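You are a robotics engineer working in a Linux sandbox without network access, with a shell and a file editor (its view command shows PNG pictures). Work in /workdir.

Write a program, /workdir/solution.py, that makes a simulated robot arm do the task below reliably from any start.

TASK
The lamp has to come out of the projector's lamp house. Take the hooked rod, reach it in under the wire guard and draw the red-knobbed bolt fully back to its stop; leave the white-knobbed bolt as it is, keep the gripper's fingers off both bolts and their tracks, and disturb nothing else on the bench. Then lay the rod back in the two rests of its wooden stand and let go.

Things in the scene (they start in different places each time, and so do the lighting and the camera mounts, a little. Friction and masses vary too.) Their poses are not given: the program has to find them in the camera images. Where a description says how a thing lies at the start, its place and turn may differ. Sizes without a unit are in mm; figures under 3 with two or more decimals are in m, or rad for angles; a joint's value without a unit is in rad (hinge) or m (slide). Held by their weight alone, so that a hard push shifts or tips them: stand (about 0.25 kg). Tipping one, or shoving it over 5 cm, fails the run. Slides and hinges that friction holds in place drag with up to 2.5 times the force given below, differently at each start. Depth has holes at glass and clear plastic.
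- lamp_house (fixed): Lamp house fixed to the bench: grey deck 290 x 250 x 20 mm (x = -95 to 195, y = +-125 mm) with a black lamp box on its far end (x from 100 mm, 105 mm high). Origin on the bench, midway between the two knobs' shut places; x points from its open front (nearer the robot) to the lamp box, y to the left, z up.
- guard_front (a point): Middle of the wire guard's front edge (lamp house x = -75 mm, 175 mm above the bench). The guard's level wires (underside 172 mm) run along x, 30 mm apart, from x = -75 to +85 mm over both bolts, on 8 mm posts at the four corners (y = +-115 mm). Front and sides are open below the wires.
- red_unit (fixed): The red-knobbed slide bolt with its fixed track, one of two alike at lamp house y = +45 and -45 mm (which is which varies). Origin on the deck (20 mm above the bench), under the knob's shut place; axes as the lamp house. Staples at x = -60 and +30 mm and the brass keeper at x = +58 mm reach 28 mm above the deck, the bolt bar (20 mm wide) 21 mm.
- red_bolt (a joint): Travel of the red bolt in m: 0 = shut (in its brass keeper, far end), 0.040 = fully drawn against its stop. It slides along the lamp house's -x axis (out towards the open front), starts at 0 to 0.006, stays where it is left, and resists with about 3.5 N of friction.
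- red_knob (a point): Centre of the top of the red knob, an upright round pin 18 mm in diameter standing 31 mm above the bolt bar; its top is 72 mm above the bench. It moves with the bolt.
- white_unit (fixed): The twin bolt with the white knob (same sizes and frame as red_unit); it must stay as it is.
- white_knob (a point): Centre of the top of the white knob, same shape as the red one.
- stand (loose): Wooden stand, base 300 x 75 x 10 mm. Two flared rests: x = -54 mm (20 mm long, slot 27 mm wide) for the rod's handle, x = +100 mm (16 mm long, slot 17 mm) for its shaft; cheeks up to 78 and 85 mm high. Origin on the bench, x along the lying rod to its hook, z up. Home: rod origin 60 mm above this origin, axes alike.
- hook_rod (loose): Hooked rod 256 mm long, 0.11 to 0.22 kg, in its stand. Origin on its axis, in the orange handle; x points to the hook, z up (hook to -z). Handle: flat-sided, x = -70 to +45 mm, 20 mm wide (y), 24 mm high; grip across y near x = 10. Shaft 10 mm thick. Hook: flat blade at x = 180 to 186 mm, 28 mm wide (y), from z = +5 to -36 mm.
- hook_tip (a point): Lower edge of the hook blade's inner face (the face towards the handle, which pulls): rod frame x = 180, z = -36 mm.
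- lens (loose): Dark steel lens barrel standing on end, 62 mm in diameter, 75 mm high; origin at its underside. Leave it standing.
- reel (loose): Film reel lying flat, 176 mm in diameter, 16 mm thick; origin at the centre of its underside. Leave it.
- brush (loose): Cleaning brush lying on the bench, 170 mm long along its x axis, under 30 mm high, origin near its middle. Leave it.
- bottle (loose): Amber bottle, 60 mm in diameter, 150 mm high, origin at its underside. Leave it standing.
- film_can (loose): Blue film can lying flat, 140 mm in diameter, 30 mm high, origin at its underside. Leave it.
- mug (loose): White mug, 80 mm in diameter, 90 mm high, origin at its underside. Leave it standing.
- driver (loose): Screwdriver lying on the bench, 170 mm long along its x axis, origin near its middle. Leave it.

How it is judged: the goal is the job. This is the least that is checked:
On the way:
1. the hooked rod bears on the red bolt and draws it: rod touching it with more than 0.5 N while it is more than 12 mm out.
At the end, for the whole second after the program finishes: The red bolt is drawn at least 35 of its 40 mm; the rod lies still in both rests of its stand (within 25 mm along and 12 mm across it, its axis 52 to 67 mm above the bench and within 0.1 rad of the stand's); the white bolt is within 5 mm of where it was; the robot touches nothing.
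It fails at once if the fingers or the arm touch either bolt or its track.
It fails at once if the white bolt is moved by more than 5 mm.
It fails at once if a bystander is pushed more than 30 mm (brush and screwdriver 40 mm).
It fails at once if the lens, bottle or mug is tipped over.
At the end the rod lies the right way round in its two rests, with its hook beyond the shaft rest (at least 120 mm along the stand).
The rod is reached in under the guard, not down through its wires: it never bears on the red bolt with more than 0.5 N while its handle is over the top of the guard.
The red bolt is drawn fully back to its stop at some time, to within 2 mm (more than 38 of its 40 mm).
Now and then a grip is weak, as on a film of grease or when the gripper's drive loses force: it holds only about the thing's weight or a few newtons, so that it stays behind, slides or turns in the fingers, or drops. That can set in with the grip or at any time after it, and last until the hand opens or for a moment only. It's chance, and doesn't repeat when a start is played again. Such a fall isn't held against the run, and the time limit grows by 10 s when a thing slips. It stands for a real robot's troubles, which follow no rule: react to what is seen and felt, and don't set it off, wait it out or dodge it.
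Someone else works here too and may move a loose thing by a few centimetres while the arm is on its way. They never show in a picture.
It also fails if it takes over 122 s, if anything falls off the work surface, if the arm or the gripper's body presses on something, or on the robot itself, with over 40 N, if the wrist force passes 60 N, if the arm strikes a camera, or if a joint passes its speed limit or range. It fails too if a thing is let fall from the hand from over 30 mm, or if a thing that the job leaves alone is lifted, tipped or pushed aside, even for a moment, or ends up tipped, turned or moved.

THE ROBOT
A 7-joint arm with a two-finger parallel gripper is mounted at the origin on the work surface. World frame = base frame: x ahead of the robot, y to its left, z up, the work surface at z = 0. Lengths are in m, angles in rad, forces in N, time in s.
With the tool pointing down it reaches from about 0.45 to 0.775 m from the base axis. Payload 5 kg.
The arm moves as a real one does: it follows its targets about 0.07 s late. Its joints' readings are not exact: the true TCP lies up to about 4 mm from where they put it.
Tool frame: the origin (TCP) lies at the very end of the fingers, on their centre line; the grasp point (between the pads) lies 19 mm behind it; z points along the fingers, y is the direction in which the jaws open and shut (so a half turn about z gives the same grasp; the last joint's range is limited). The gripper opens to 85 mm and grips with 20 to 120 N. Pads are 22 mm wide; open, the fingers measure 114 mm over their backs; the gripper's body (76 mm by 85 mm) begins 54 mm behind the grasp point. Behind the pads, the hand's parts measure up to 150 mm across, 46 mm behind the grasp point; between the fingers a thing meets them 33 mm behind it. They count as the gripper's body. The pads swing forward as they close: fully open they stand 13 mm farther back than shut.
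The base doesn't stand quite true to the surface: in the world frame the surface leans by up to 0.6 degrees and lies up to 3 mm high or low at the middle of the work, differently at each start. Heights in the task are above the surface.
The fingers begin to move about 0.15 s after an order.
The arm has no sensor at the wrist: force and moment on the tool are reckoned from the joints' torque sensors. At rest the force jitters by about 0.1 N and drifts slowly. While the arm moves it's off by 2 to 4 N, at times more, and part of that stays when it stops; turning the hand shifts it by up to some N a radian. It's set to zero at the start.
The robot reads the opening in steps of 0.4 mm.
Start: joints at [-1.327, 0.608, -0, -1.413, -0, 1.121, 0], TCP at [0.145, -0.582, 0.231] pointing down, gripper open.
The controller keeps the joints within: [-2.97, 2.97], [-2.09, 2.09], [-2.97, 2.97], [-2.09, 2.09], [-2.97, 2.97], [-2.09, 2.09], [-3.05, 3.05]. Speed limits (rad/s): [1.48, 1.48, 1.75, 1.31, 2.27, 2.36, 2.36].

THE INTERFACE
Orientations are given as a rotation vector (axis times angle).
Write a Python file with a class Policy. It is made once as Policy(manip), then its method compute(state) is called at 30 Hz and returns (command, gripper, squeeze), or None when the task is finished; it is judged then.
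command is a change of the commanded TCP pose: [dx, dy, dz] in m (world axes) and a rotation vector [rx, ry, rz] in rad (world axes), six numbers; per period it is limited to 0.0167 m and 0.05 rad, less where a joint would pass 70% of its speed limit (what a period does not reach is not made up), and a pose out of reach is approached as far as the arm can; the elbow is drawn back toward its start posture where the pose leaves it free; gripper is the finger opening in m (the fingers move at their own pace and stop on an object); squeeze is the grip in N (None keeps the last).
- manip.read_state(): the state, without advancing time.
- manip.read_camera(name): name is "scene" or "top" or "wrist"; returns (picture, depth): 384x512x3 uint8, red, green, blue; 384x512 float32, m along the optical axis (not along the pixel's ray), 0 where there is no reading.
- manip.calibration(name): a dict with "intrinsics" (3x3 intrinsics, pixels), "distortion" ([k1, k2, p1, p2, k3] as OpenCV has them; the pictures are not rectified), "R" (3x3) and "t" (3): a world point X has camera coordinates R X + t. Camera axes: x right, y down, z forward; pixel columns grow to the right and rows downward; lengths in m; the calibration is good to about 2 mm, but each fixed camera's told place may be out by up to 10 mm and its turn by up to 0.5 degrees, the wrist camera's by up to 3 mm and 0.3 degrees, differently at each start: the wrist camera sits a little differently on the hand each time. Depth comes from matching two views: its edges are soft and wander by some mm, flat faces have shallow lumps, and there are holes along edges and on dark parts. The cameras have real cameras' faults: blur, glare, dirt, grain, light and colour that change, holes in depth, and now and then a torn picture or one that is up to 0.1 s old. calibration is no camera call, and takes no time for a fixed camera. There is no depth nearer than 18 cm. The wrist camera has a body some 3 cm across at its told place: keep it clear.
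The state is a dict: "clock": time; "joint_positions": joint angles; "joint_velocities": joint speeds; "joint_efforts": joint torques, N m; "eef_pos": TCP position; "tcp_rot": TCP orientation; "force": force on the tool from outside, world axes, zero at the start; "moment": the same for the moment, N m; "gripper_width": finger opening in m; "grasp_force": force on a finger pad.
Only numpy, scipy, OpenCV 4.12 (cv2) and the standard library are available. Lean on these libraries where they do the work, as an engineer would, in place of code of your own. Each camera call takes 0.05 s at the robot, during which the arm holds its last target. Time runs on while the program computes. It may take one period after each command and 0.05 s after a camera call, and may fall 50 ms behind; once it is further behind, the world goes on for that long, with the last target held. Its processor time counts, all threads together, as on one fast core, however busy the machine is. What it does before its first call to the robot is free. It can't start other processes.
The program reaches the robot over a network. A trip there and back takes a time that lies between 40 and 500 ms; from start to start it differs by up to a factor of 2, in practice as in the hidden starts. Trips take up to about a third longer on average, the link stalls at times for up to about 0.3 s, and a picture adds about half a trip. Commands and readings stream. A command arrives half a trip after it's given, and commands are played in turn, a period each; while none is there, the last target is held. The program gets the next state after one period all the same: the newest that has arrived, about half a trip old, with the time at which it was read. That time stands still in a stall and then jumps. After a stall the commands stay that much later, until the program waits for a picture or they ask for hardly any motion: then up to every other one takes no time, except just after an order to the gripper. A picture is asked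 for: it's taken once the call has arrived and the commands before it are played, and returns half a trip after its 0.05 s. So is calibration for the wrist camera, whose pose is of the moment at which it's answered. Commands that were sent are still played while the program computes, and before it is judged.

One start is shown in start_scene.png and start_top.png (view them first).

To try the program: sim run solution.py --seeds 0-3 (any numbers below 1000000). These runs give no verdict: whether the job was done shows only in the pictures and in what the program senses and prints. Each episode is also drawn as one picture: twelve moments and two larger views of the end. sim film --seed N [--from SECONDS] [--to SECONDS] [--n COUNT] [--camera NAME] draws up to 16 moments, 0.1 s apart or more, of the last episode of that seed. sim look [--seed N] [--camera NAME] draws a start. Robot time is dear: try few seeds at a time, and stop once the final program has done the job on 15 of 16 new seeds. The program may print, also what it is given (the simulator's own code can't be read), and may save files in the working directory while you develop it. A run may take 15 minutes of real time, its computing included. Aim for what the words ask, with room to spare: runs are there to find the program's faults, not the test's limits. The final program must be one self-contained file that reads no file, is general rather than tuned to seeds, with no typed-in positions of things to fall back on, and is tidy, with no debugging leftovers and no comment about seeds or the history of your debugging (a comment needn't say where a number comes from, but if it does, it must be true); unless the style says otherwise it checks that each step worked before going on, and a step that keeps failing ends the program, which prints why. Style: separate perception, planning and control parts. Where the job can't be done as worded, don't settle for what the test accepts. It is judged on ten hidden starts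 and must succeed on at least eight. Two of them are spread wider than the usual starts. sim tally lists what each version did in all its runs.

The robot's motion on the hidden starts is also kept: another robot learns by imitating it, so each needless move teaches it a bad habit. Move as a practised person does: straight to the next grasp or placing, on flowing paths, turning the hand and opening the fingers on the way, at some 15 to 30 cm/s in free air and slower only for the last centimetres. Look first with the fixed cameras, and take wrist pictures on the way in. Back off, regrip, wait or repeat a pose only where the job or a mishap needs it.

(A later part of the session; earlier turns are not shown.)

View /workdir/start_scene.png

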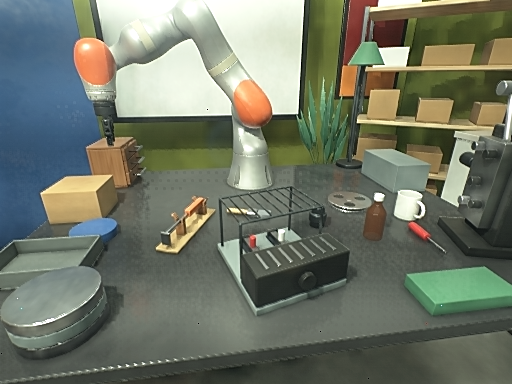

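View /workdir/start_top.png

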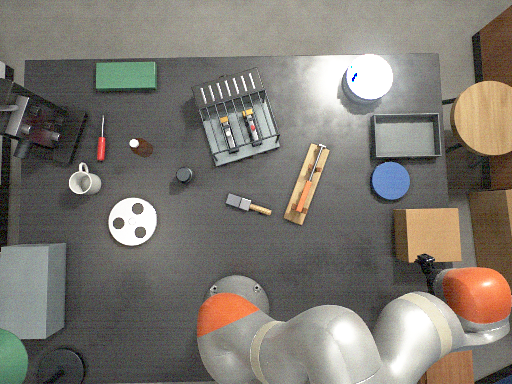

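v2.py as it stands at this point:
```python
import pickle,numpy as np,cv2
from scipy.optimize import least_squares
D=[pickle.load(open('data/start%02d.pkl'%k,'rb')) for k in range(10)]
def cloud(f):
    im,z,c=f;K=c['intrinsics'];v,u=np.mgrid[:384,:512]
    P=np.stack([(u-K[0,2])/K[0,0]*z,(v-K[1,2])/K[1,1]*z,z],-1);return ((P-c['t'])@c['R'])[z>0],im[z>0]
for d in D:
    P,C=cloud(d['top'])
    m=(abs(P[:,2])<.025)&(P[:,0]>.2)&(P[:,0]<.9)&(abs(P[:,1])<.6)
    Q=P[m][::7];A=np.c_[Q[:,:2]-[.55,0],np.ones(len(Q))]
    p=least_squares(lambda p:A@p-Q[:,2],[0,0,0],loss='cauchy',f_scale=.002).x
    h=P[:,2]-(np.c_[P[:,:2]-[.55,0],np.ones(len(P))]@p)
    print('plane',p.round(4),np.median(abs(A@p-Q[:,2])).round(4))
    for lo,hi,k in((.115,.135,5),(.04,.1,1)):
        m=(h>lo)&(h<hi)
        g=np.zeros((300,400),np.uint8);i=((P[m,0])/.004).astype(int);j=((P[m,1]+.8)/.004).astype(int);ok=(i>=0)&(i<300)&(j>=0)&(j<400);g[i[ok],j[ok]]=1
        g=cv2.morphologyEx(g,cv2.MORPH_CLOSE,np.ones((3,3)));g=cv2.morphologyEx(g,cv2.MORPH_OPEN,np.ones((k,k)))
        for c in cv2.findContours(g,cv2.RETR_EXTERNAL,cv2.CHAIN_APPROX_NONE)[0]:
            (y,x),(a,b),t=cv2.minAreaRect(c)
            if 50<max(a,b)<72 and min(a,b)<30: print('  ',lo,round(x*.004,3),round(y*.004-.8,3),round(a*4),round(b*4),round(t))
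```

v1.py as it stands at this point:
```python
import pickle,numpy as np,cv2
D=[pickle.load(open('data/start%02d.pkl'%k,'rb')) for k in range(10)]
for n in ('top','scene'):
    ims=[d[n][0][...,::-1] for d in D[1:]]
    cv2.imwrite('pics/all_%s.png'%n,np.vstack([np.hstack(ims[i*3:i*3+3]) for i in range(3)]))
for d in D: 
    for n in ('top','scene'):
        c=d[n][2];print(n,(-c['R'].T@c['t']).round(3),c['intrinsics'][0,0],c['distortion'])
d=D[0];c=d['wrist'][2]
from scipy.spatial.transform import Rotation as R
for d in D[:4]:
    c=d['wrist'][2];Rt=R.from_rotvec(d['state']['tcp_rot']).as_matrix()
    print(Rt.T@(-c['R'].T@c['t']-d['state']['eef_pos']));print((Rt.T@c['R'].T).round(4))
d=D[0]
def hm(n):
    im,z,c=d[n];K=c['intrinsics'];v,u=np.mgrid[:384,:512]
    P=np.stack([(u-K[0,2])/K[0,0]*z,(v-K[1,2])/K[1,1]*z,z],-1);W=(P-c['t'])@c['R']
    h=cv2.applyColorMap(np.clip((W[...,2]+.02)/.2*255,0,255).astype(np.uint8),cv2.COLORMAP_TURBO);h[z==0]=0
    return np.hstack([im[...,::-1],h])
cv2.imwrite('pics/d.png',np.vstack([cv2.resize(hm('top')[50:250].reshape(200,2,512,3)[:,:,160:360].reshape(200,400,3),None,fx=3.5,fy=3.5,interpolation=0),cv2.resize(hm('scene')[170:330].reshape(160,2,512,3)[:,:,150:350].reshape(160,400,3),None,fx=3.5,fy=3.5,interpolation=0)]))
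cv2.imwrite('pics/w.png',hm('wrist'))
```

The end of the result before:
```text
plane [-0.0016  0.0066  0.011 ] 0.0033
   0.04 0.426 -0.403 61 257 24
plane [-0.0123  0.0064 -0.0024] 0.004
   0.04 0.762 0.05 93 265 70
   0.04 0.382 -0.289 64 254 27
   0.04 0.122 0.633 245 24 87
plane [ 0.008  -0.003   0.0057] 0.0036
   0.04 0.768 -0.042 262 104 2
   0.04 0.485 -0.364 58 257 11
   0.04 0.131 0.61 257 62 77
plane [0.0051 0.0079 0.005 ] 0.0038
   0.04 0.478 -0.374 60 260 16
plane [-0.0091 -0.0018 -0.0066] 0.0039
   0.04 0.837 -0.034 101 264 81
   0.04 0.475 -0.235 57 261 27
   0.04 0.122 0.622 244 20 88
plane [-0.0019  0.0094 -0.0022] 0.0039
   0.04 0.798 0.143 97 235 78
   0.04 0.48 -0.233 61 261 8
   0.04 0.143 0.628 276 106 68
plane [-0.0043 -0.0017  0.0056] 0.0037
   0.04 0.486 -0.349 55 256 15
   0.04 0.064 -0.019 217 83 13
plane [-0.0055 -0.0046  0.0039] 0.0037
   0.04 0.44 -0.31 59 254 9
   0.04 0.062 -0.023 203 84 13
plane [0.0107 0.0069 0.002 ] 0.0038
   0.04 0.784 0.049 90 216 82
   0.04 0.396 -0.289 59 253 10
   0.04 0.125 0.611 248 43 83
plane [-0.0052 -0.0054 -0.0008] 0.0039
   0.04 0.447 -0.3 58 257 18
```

```bash
cd /workdir; sed -i 's/(.115,.135,5),(.04,.1,1)/(.09,.12,5),/; s/<30:/<34:/' v2.py; python3 v2.py | grep -v plane
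```

```text
   0.09 0.789 -0.184 251 111 39
   0.09 0.736 0.041 105 249 70
   0.09 0.746 -0.042 100 244 90
   0.09 0.734 -0.066 252 106 27
   0.09 0.812 -0.036 100 249 84
   0.09 0.779 0.113 101 247 82
   0.09 0.754 0.105 245 102 7
   0.09 0.703 0.033 104 244 76
   0.09 0.722 0.003 248 107 19
   0.09 0.734 -0.084 103 245 78
```

```bash
cd /workdir; cat > explore.py <<'E'
import numpy as np, pickle, os, cv2
from scipy.optimize import least_squares
from scipy.spatial.transform import Rotation as R
from scipy.ndimage import convolve1d
def cloud(f):
    im,z,c=f;K=c['intrinsics'];v,u=np.mgrid[:384,:512]
    P=np.stack([(u-K[0,2])/K[0,0]*z,(v-K[1,2])/K[1,1]*z,z],-1);return ((P-c['t'])@c['R'])[z>0]
def rot(yaw,lean): return R.from_euler('ZYX',[yaw,lean,np.pi])
class Policy:
    def __init__(s,m): s.m=m; s.g=s.run(); s.log=[]; s.pics=[]; s.grip=.085
    def compute(s,st):
        s.st=st
        try: c=next(s.g)
        except StopIteration:
            pickle.dump((s.log,s.pics),open('data/explore.pkl','wb')); return None
        s.log.append((st,s.q.copy())); return c,s.grip,80
    def pic(s,*names):
        for n in names:
            f=s.m.read_camera(n); s.pics.append((n,f+(s.m.calibration(n),),s.m.read_state()))
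        return s.pics[-1][1]
    def go(s,*W,v=.2):
        W=np.array([s.q]+list(W));t=np.r_[0,np.cumsum([max(np.linalg.norm(d[:3])/v,np.abs(d[3:]).max()/.7) for d in np.diff(W,axis=0)])]
        T=np.arange(-8,t[-1]*30+9)/30;Q=np.stack([np.interp(T,t,w) for w in W.T],1);k=np.hanning(15);Q=convolve1d(Q,k/k.sum(),axis=0,mode='nearest')
        for q in Q:
            c=np.r_[q[:3]-s.q[:3],(rot(*q[3:])*rot(*s.q[3:]).inv()).as_rotvec()];s.q=q;yield c
        yield from s.wait(6)
    def wait(s,n):
        for i in range(n): yield np.zeros(6)
    def run(s):
        e=R.from_rotvec(s.st['tcp_rot']).as_euler('ZYX');s.q=np.r_[s.st['eef_pos'],e[:2]]
        P=cloud(s.pic('scene','top'))
        m=(P[:,2]>.045)&(P[:,2]<.1)&(np.hypot(P[:,0]-.44,P[:,1]+.31)<.16)&(P[:,1]<-.24)&(P[:,1]>-.38)
        Q=P[m,:2];c=Q.mean(0);d=np.linalg.svd(Q-c,full_matrices=False)[2][0];d*=np.sign(d[0]);a=(Q-c)@d
        o=c+d*(np.percentile(a,.5)+.07);yaw=np.arctan2(d[1],d[0]);print(o,yaw)
        yield from s.go([*(o+d*.06),.24,yaw,0]);s.pic('wrist')
        yield from s.go([*(o+d*.005),.15,yaw,0]);f=s.pic('wrist')
        P=cloud(f);b=np.median(P[abs(P[:,2])<.008,2]);n=np.array([-d[1],d[0]]);a=(P[:,:2]-o)@d;y=(P[:,:2]-o)@n;h=P[:,2]-b
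        m=(abs(h-.072)<.004)&(abs(a)<.025)&(abs(y)<.04);o=o+n*np.median(y[m]);print(b,np.median(y[m]))
        g=o+d*.005
        yield from s.go([*g,.041+b,yaw,0]);s.pic('wrist');s.grip=0
        yield from s.wait(40);s.pic('wrist')
        yield from s.go([*g,.14+b,yaw,0]);yield from s.wait(20);s.pic('wrist','scene','top')
        yield from s.go([*g,.041+b,yaw,0],v=.1);s.grip=.085
        yield from s.wait(30)
        yield from s.go([*g,.14+b,yaw,0]);s.pic('wrist')
        yield from s.go([*g,.3,yaw,0],[.5,.0,.3,.25,0]);s.pic('wrist')
E
sim run explore.py --seeds 7-7; ls pics
```

```text
seed 7: ran (25.99 s)
  peaks (forces smoothed over 0.04 s; joint_speed as a share of its limit): {'wrist_N': 11.19, 'joint_speed': 0.33}
  printed:
    [ 0.35535895 -0.27939683] -0.2043857206509014
    0.00016520874070457457 0.0010670290715577362
seed 7 drawn, picture: /workdir/pics/film_11_7.png
1 run
all_scene.png
all_top.png
d.png
film_11_7.png
w.png
```

```bash
cd /workdir; cp data/explore.pkl data/explore7.pkl; cat > v3.py <<'E'
import pickle,numpy as np,cv2
np.set_printoptions(precision=4,suppress=True,linewidth=200)
log,pics=pickle.load(open('data/explore7.pkl','rb'))
def hm(f):
    im,z,c=f;K=c['intrinsics'];v,u=np.mgrid[:384,:512]
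    P=np.stack([(u-K[0,2])/K[0,0]*z,(v-K[1,2])/K[1,1]*z,z],-1);W=(P-c['t'])@c['R']
    h=cv2.applyColorMap(np.clip((W[...,2]+.01)/.13*255,0,255).astype(np.uint8),cv2.COLORMAP_TURBO);h[z==0]=0
    return np.hstack([im[...,::-1],h])
I=[hm(p[1]) for p in pics[2:]];I+=[I[0]*0]*(len(I)%2)
cv2.imwrite('pics/w.png',np.vstack([np.hstack(I[i:i+2]) for i in range(0,len(I),2)]))
for st,q in log[::8]: print('%.2f'%st['clock'],q[:3],(st['eef_pos']-q[:3])*1000,st['force'].round(1),st['moment'].round(2),st['gripper_width'],round(st['grasp_force'],1),st['joint_positions'][3].round(2))
E
python3 v3.py
```

View /workdir/pics/w.png

View /workdir/pics/film_11_7.png

```text
0.00 [ 0.1448 -0.5822  0.2313] [0. 0. 0.] [0. 0. 0.] [-0.01  0.    0.01] 0.085426 0.0 -1.41
1.27 [ 0.1495 -0.5772  0.2314] [-4.6721 -5.0611 -0.1356] [-0.1  0.1 -0.2] [0.02 0.   0.02] 0.085426 0.0 -1.41
1.55 [ 0.1811 -0.5431  0.2325] [-36.2503 -39.1574  -1.142 ] [-0.   0.3  0.1] [ 0.01 -0.01  0.01] 0.085426 0.0 -1.41
1.78 [ 0.2173 -0.504   0.2336] [-70.5402 -76.0188  -2.2972] [-1.5 -1.3 -0.2] [-0.08  0.1  -0.02] 0.08507300000000001 0.0 -1.42
2.11 [ 0.2535 -0.4649  0.2348] [-71.9327 -77.7716  -2.2952] [-2.   0.6 -0.1] [ 0.09  0.25 -0.02] 0.08507300000000001 0.0 -1.51
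2.38 [ 0.2898 -0.4258  0.236 ] [-70.8161 -76.4917  -2.2601] [-0.4  1.3 -0.3] [0.13 0.1  0.05] 0.08507300000000001 0.0 -1.59
2.63 [ 0.326  -0.3867  0.2372] [-73.0725 -78.996   -2.3152] [-0.9  2.1  0.1] [0.27 0.09 0.14] 0.08507300000000001 0.0 -1.65
2.88 [ 0.3623 -0.3475  0.2383] [-76.4602 -82.6372  -2.4165] [-1.6  1.   0.7] [0.13 0.1  0.06] 0.08507300000000001 0.0 -1.69
3.17 [ 0.3981 -0.3089  0.2395] [-71.5433 -77.3065  -2.2818] [-0.4  0.4 -0.7] [0.06 0.15 0.03] 0.08507300000000001 0.0 -1.72
3.43 [ 0.414  -0.2917  0.24  ] [-52.3791 -56.6358  -1.6286] [-3.3  1.2 -0.5] [0.12 0.42 0.15] 0.08507300000000001 0.0 -1.73
3.70 [ 0.4141 -0.2916  0.24  ] [-16.6981 -18.1408  -0.5034] [-3.2 -0.  -1.4] [-0.06  0.47  0.08] 0.08507300000000001 0.0 -1.72
5.00 [ 0.4137 -0.2915  0.2393] [ 0.4488 -0.0781  0.7453] [-3.1  1.6  0.2] [0.2  0.33 0.19] 0.08507300000000001 0.0 -1.71
5.27 [ 0.3971 -0.288   0.2115] [17.0237 -3.6025 28.5116] [-2.9  1.7  0.4] [0.19 0.34 0.21] 0.08507300000000001 0.0 -1.71
5.54 [ 0.3704 -0.2825  0.167 ] [41.4504 -8.6571 69.1481] [-2.1  2.6  1.5] [0.32 0.32 0.28] 0.08507300000000001 0.0 -1.72
5.82 [ 0.3603 -0.2804  0.15  ] [28.8972 -6.014  48.1835] [-2.1  1.5  0.7] [0.21 0.17 0.17] 0.08507300000000001 0.0 -1.82
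6.09 [ 0.3603 -0.2804  0.15  ] [ 6.1274 -1.2555 10.28  ] [-3.8  1.4 -0.4] [0.2  0.34 0.18] 0.08507300000000001 0.0 -1.91
7.21 [ 0.3603 -0.2804  0.148 ] [-0.0236 -0.0136  2.0463] [-2.6  2.   1.2] [0.28 0.22 0.2 ] 0.08507300000000001 0.0 -1.94
7.49 [ 0.3603 -0.28    0.11  ] [-0.0586 -0.3921 40.0261] [-2.2  2.1  1.4] [0.29 0.22 0.21] 0.08507300000000001 0.0 -1.94
7.77 [ 0.3604 -0.2795  0.0583] [-0.0436 -0.8829 79.5265] [-3.1  2.3 -1.1] [0.27 0.28 0.2 ] 0.08507300000000001 0.0 -1.94
8.04 [ 0.3605 -0.2794  0.0412] [-0.0051 -0.5325 48.1745] [-1.3 -0.2  0.6] [0.   0.13 0.04] 0.08507300000000001 0.0 -1.96
8.30 [ 0.3605 -0.2794  0.0412] [-0.0785 -0.019   7.0794] [-2.7 -0.8 -0.8] [-0.07  0.27  0.05] 0.08507300000000001 0.0 -1.96
9.47 [ 0.3605 -0.2794  0.0412] [-0.0177 -0.0058  0.0169] [-2.   0.   0.9] [0.03 0.17 0.08] 0.08507300000000001 0.0 -1.96
9.74 [ 0.3605 -0.2794  0.0412] [0.0019 0.0005 0.0178] [-2.2  0.3  1.1] [0.06 0.17 0.08] 0.08507300000000001 0.0 -1.96
9.99 [ 0.3605 -0.2794  0.0412] [ 0.0156 -0.0129  0.0281] [-2.1  0.3  1.1] [0.07 0.18 0.08] 0.051185 0.0 -1.96
10.24 [ 0.3605 -0.2794  0.0412] [ 0.1347 -0.0537  0.156 ] [-2.7  1.   9.3] [0.25 0.38 0.15] 0.019062000000000003 77.4 -1.96
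10.53 [ 0.3605 -0.2794  0.0412] [ 0.0873 -0.0415  0.136 ] [-2.7  1.1  8.6] [0.27 0.35 0.16] 0.019062000000000003 77.4 -1.96
11.82 [ 0.3605 -0.2794  0.0432] [ 0.0704 -0.0497 -1.9011] [-2.6  1.2  8.8] [0.27 0.36 0.14] 0.019062000000000003 77.4 -1.96
12.03 [ 0.3605 -0.2794  0.0812] [  0.0861  -0.0675 -39.8227] [-2.9  1.1  8.8] [0.27 0.35 0.14] 0.019062000000000003 77.4 -1.96
12.33 [ 0.3605 -0.2794  0.1301] [ -0.1402   0.1214 -83.6666] [-2.   0.9 -3.3] [0.09 0.29 0.1 ] 0.019062000000000003 77.7 -1.96
12.62 [ 0.3605 -0.2794  0.1402] [  0.0084   0.0365 -45.0032] [-1.2  3.8 -0.9] [0.41 0.16 0.24] 0.019062000000000003 77.7 -1.96
12.89 [ 0.3605 -0.2794  0.1402] [ 0.1742 -0.1085 -3.7277] [-1.6  2.1  0.5] [0.25 0.2  0.16] 0.019062000000000003 77.7 -1.94
13.16 [ 0.3605 -0.2794  0.1402] [-0.0286  0.0088  0.0206] [-2.8  2.1 -1.2] [0.26 0.37 0.24] 0.019062000000000003 77.7 -1.94
13.43 [ 0.3605 -0.2794  0.1402] [-0.0161  0.0421 -0.0071] [-3.   2.3 -1. ] [0.27 0.37 0.23] 0.019062000000000003 77.7 -1.94
15.72 [ 0.3605 -0.2794  0.14  ] [-0.0502 -0.0036  0.1307] [-3.3  1.7 -1. ] [0.21 0.38 0.21] 0.019062000000000003 77.7 -1.94
15.97 [ 0.3605 -0.2794  0.1267] [-0.0675 -0.0117 13.4512] [-3.2  1.7 -1.2] [0.22 0.36 0.21] 0.019062000000000003 77.7 -1.94
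16.24 [ 0.3605 -0.2794  0.1002] [ 0.0026 -0.0507 39.276 ] [-2.9  1.5 -0.4] [0.2  0.37 0.19] 0.019062000000000003 77.7 -1.94
16.51 [ 0.3605 -0.2794  0.0735] [-0.0057 -0.0225 48.7863] [-3.   2.  -0.1] [0.24 0.32 0.21] 0.019062000000000003 77.7 -1.95
16.78 [ 0.3605 -0.2794  0.0481] [ 0.0063  0.0077 46.6477] [-1.5  1.4 -0.8] [0.17 0.2  0.13] 0.019062000000000003 77.7 -1.96
17.06 [ 0.3605 -0.2794  0.0412] [ 0.0098 -0.0431 26.1836] [-2.4  1.  -1.4] [0.13 0.34 0.15] 0.019062000000000003 77.7 -1.96
17.32 [ 0.3605 -0.2794  0.0412] [-0.0571  0.016   3.4364] [-3.1  0.8 -0.7] [0.15 0.34 0.17] 0.019062000000000003 77.7 -1.96
17.58 [ 0.3605 -0.2794  0.0412] [ 0.0044 -0.019   0.1462] [-4.9  2.8 10.6] [0.5  0.69 0.18] 0.019062000000000003 79.5 -1.96
17.86 [ 0.3605 -0.2794  0.0412] [ 0.0249 -0.0043  0.1172] [-2.9  1.1  0.9] [0.17 0.27 0.17] 0.022592 0.0 -1.96
18.12 [ 0.3605 -0.2794  0.0412] [0.0285 0.0057 0.0122] [-3.   1.4  1.1] [0.2  0.28 0.19] 0.060716000000000006 0.0 -1.96
18.39 [ 0.3605 -0.2794  0.0412] [ 0.0201 -0.0227  0.0288] [-3.2  1.3  1.3] [0.2  0.28 0.17] 0.08507300000000001 0.0 -1.96
18.65 [ 0.3605 -0.2794  0.0518] [  0.0142  -0.0219 -10.644 ] [-3.   1.5  0.9] [0.2  0.29 0.18] 0.08507300000000001 0.0 -1.96
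18.84 [ 0.3605 -0.2794  0.1012] [  0.0349  -0.0061 -59.9541] [-3.   1.3  0.9] [0.19 0.29 0.18] 0.08507300000000001 0.0 -1.96
19.19 [ 0.3605 -0.2794  0.1383] [ -0.1408   0.1226 -78.3189] [-2.2  1.3 -3.7] [0.08 0.4  0.16] 0.08507300000000001 0.0 -1.96
19.46 [ 0.3605 -0.2794  0.1402] [  0.0628  -0.0589 -28.6017] [-2.   1.1 -0.9] [0.11 0.29 0.13] 0.08507300000000001 0.0 -1.95
20.56 [ 0.3605 -0.2794  0.1402] [ 0.0068 -0.0078 -0.0155] [-3.5  2.3 -0.7] [0.24 0.44 0.25] 0.08507300000000001 0.0 -1.94
20.82 [ 0.3605 -0.2794  0.161 ] [ -0.0008  -0.0262 -20.8397] [-3.4  2.5 -1. ] [0.24 0.44 0.26] 0.08507300000000001 0.0 -1.94
21.09 [ 0.3605 -0.2794  0.2135] [ -0.0765   0.0434 -71.1947] [-4.4  2.1 -2.7] [0.22 0.6  0.27] 0.08507300000000001 0.0 -1.94
21.36 [ 0.3605 -0.2793  0.2668] [ -0.147    0.0391 -92.4858] [-2.7  1.3 -2. ] [0.09 0.38 0.16] 0.08507300000000001 0.0 -1.92
21.61 [ 0.3699 -0.2606  0.2991] [ -9.3415 -18.8212 -74.9211] [-2.   1.3 -1.5] [0.12 0.34 0.16] 0.08507300000000001 0.0 -1.88
21.90 [ 0.3933 -0.2136  0.3   ] [-32.39   -65.0744 -23.2433] [-2.   0.1  0.5] [0.05 0.23 0.11] 0.08507300000000001 0.0 -1.82
22.16 [ 0.4171 -0.1659  0.3   ] [-43.3762 -87.2678  -0.1688] [-3.8 -0.1  0.1] [0.03 0.43 0.14] 0.08507300000000001 0.0 -1.8
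22.43 [ 0.441  -0.1182  0.3   ] [-45.0427 -90.3316   0.0284] [-2.9  0.3  1.1] [0.15 0.34 0.18] 0.08507300000000001 0.0 -1.81
22.69 [ 0.4648 -0.0705  0.3   ] [-45.0605 -90.3749   0.0349] [-1.9  2.2 -1. ] [0.23 0.3  0.21] 0.08507300000000001 0.0 -1.8
22.97 [ 0.4885 -0.0231  0.3   ] [-44.1343 -88.5125   0.051 ] [-4.9 -0.2  0.9] [0.06 0.49 0.23] 0.08507300000000001 0.0 -1.78
23.23 [ 0.4999 -0.0002  0.3   ] [-32.4671 -65.1966   0.0724] [-3.1  1.  -0.8] [0.03 0.42 0.18] 0.08507300000000001 0.0 -1.74
23.50 [0.5 0.  0.3] [ -8.6722 -17.4562   0.0295] [-4.1  1.2 -1.4] [0.01 0.56 0.26] 0.08507300000000001 0.0 -1.68
```

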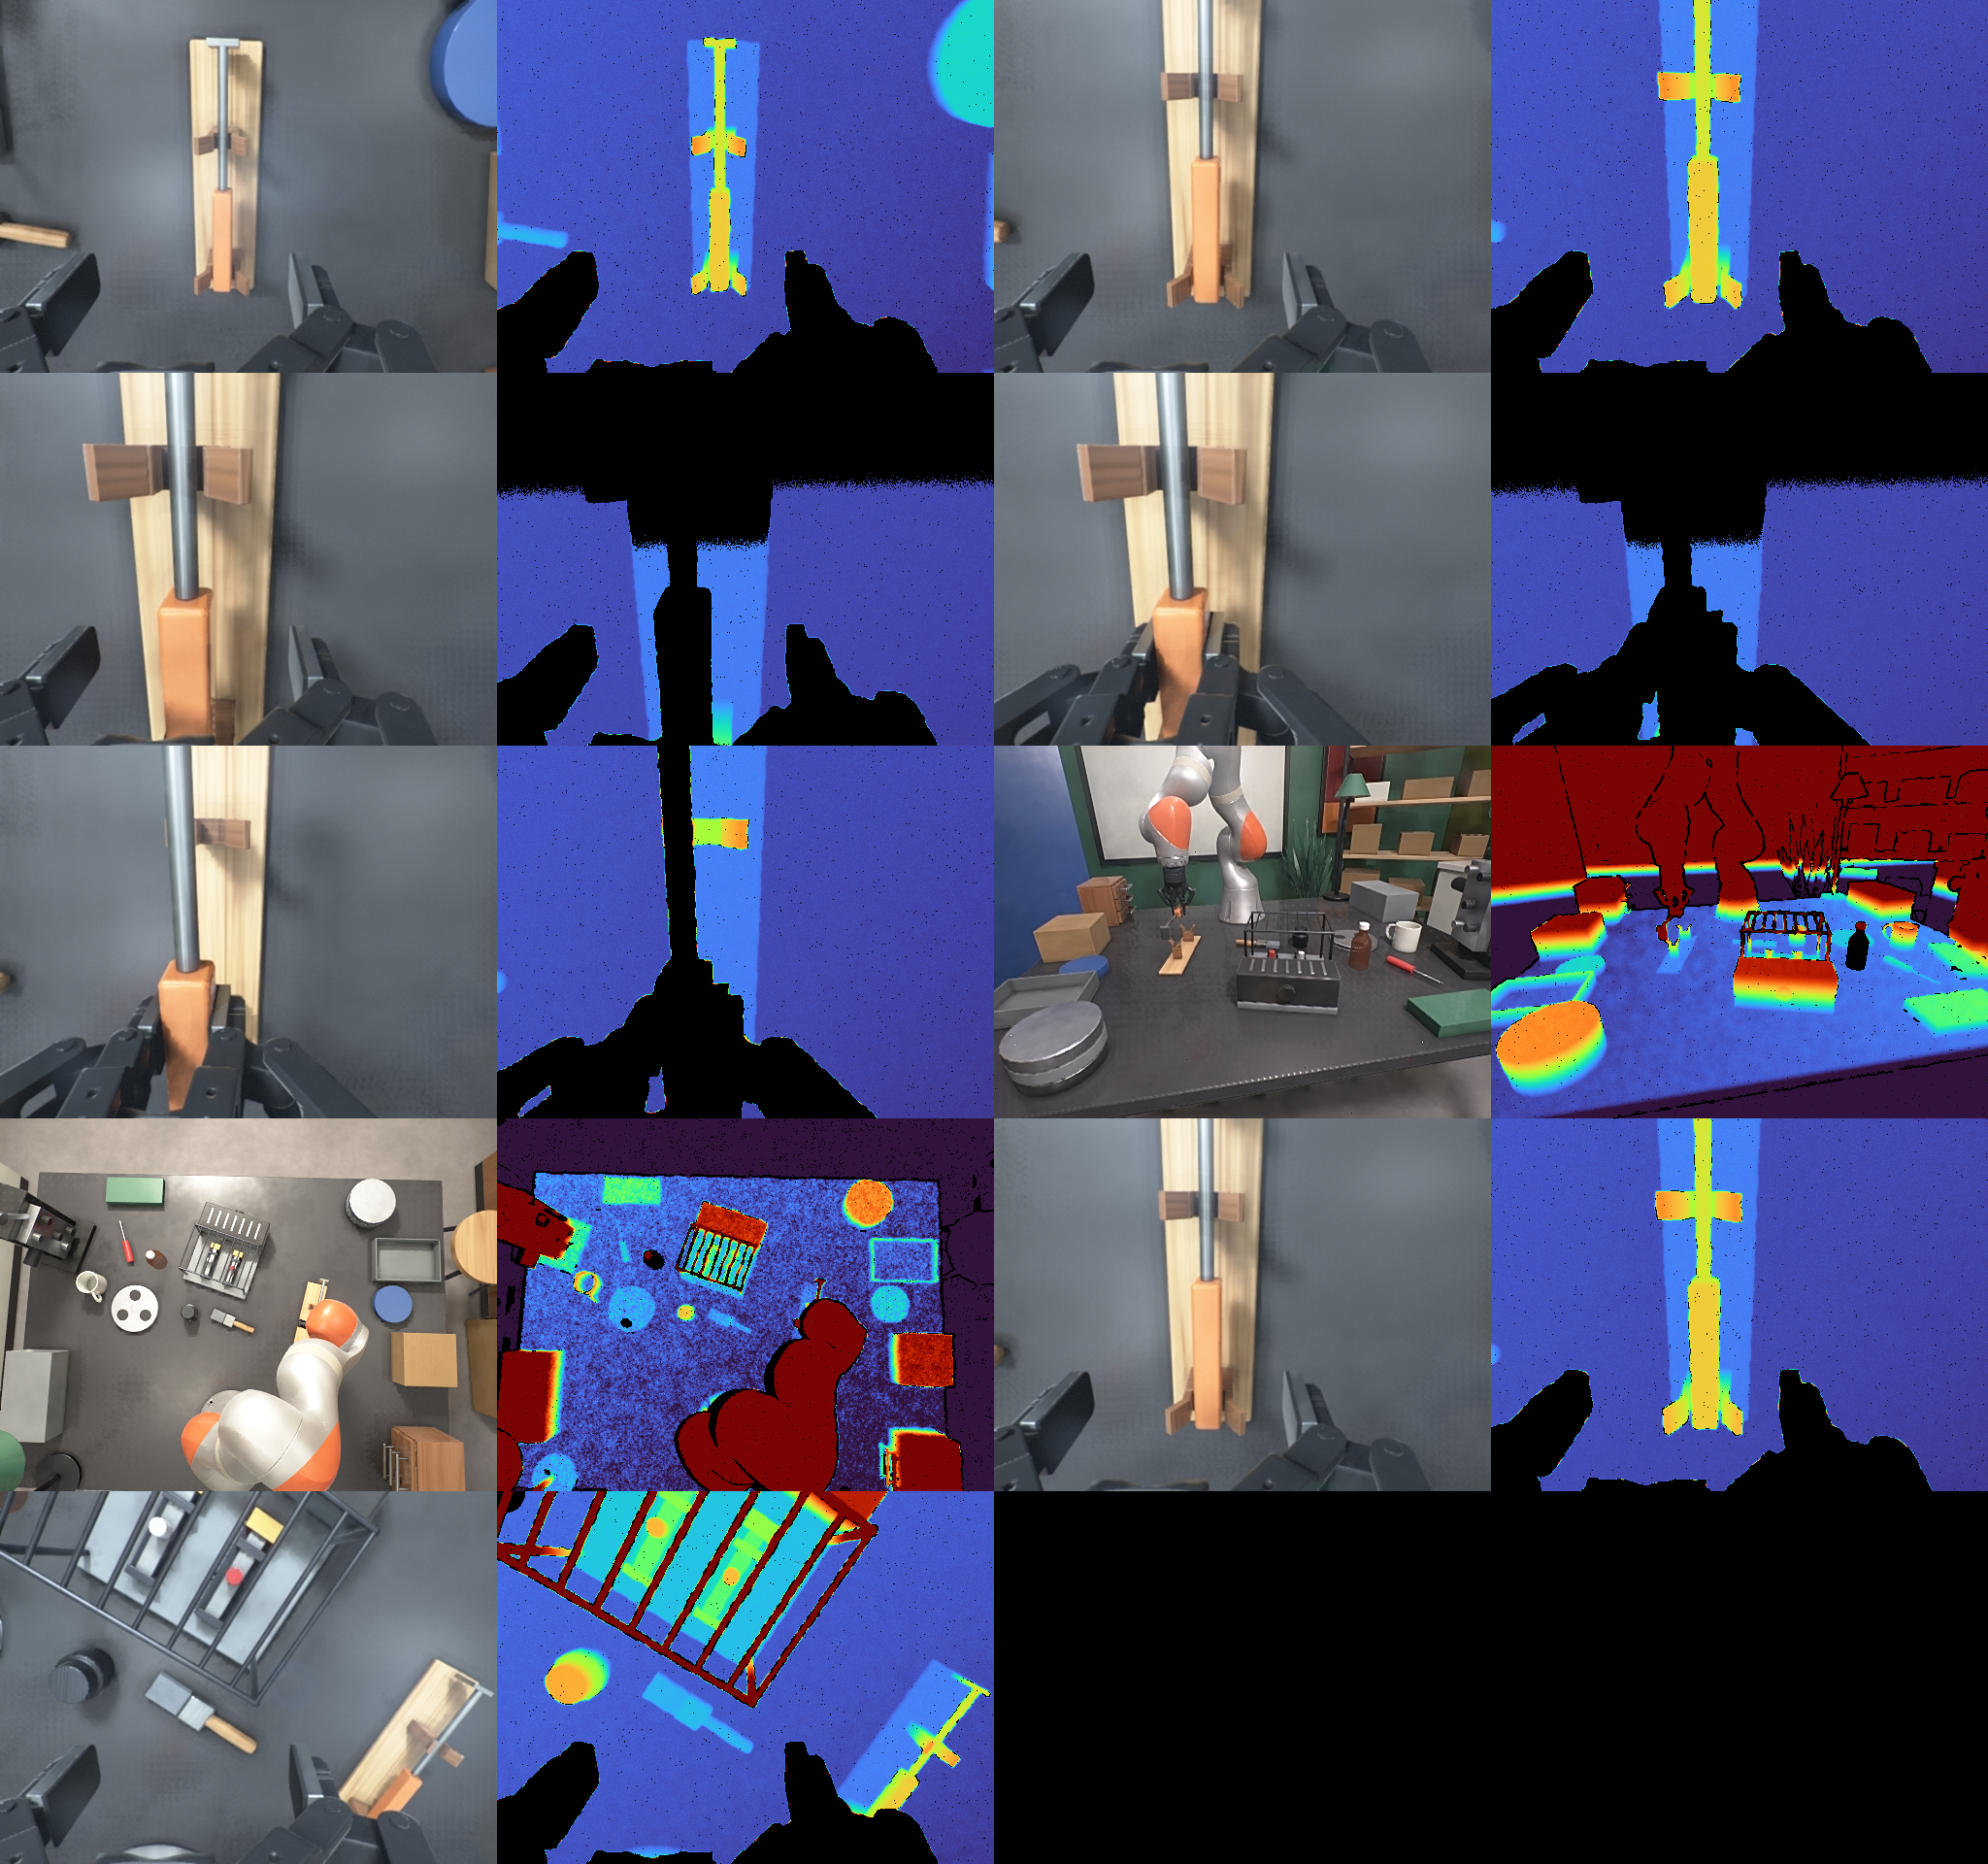

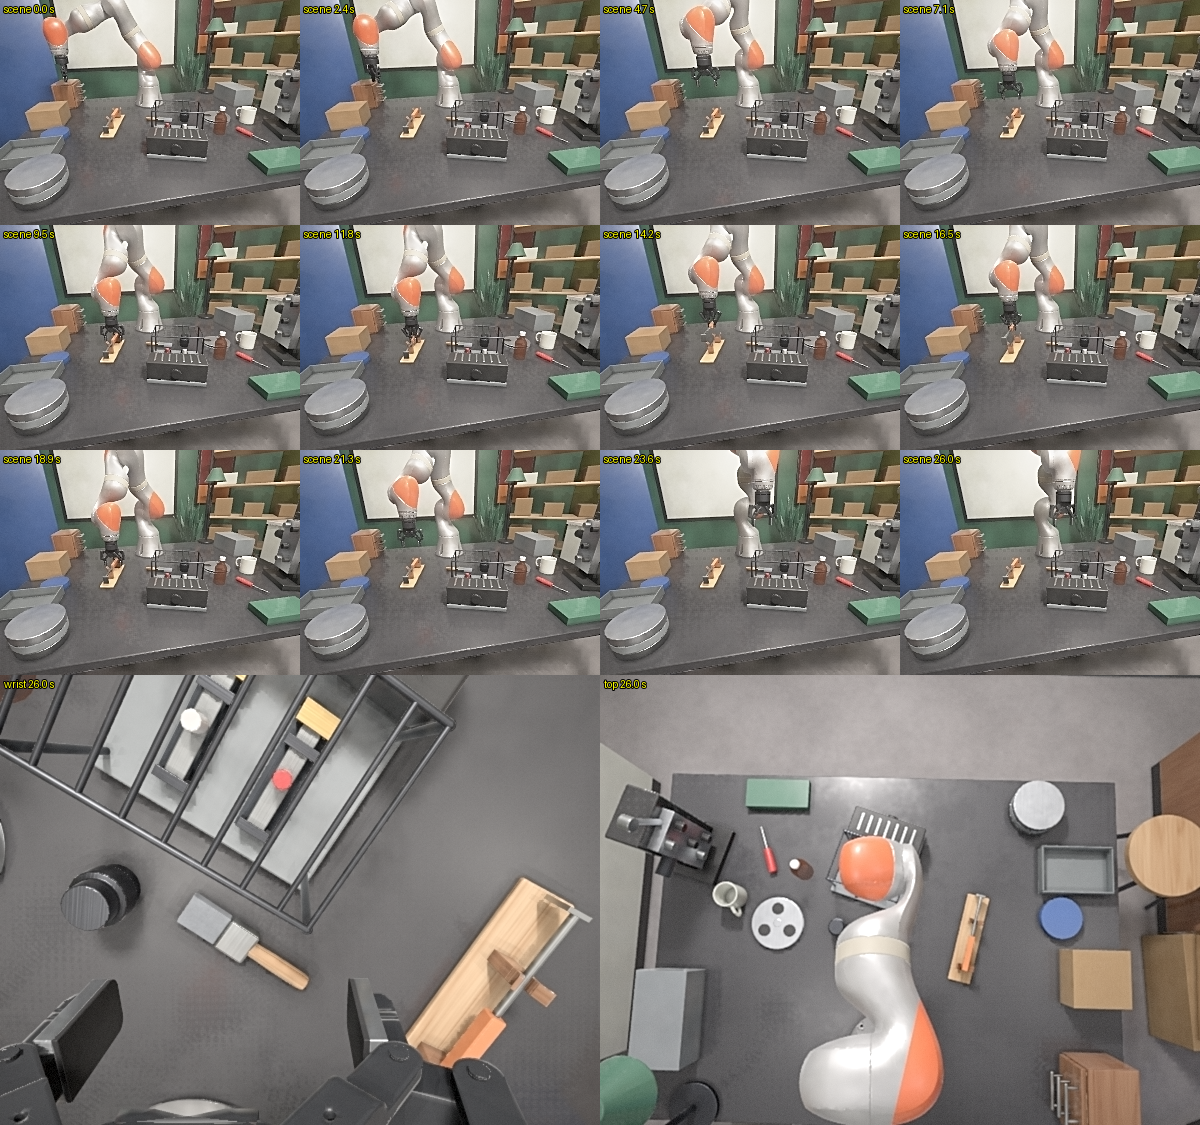

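```bash
cd /workdir; cat > v4.py <<'E'
import pickle,numpy as np,cv2
log,pics=pickle.load(open('data/explore7.pkl','rb'))
def cloud(f):
    im,z,c=f;K=c['intrinsics'];v,u=np.mgrid[:384,:512]
    n=cv2.undistortPoints(np.stack([u,v],-1).reshape(-1,1,2).astype(float),K,c['distortion']).reshape(384,512,2)
    P=np.dstack([n*z[...,None],z]);return ((P-c['t'])@c['R'])[z>0],im[z>0]
def plot(a,b,C,xr,yr,s=3):
    W,H=int((xr[1]-xr[0])*s),int((yr[1]-yr[0])*s);I=np.full((H,W,3),255,np.uint8)
    for x in range(xr[0],xr[1],10):
        cv2.line(I,((x-xr[0])*s,0),((x-xr[0])*s,H),(220,220,220)); 
        if x%20==0:cv2.putText(I,str(x),((x-xr[0])*s,12),0,.4,(0,0,0))
    for y in range(yr[0],yr[1],10):
        cv2.line(I,(0,(yr[1]-y)*s),(W,(yr[1]-y)*s),(220,220,220));cv2.putText(I,str(y),(0,(yr[1]-y)*s),0,.4,(0,0,0))
    for x,y,c in zip(a,b,C): cv2.circle(I,(int((x-xr[0])*s),int((yr[1]-y)*s)),1,tuple(map(int,c)),-1)
    return I
col=lambda h:cv2.applyColorMap(np.clip(h/100*255,0,255).astype(np.uint8)[:,None],cv2.COLORMAP_TURBO)[:,0]
if __name__=='__main__':
  out=[]
  for k in (2,3):
    P,C=cloud(pics[k][1]);yaw=-.2044;d=np.array([np.cos(yaw),np.sin(yaw)]);n=np.array([-d[1],d[0]])
    o=np.array([.35536,-.2794])+n*.001;x=(P[:,:2]-o)@d*1e3;y=(P[:,:2]-o)@n*1e3;h=P[:,2]*1e3
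    m=(h>5)&(abs(y)<50)&(x>-120)&(x<240);i=np.where(m)[0];i=i[np.argsort(h[i])]
    out+=[plot(x[i],y[i],col(h[i]),(-120,240),(-50,50),4)]
  out+=[plot(x[i],h[i],col(abs(y[i])*2),(-120,240),(0,100),4)]
  a=i[abs(x[i]-100)<7];b=i[abs(x[i]+54)<9]
  out+=[plot(np.r_[y[a]+100,y[b]-50],np.r_[h[a],h[b]],col(np.r_[h[a],h[b]]),(-120,240),(0,100),4)]
  cv2.imwrite('pics/w.png',np.vstack(out))
  P,C=cloud(pics[-1][1]);h=P[:,2]*1e3
  r=(C[:,0]>1.6*C[:,1].astype(float))&(abs(h-72)<5)&(P[:,0]>.5)&(P[:,1]>-.2);w=(C.min(1)>200)&(abs(h-72)<5)&(P[:,0]>.5)&(P[:,1]>-.2)
  r=np.median(P[r],0);w=np.median(P[w],0);print(r,w);o=(r+w)[:2]/2;n=(w-r)[:2];n/=np.linalg.norm(n);d=np.array([n[1],-n[0]])
  x=(P[:,:2]-o)@d*1e3;y=(P[:,:2]-o)@n*1e3
  i=np.where((h>8)&(abs(y)<140)&(x>-120)&(x<200))[0];i=i[np.argsort(h[i])];j=i[abs(abs(y[i])-45)<8]
  cv2.imwrite('pics/d.png',np.vstack([plot(x[i],y[i],col(h[i]),(-120,200),(-140,140),4),plot(x[j],h[j],col(h[j]),(-120,200),(0,190),4)]))
E
python3 v4.py
```

View /workdir/pics/w.png

View /workdir/pics/d.png

```text
[0.56920734 0.00811607 0.07567071] [0.59737941 0.09258976 0.07612505]
```

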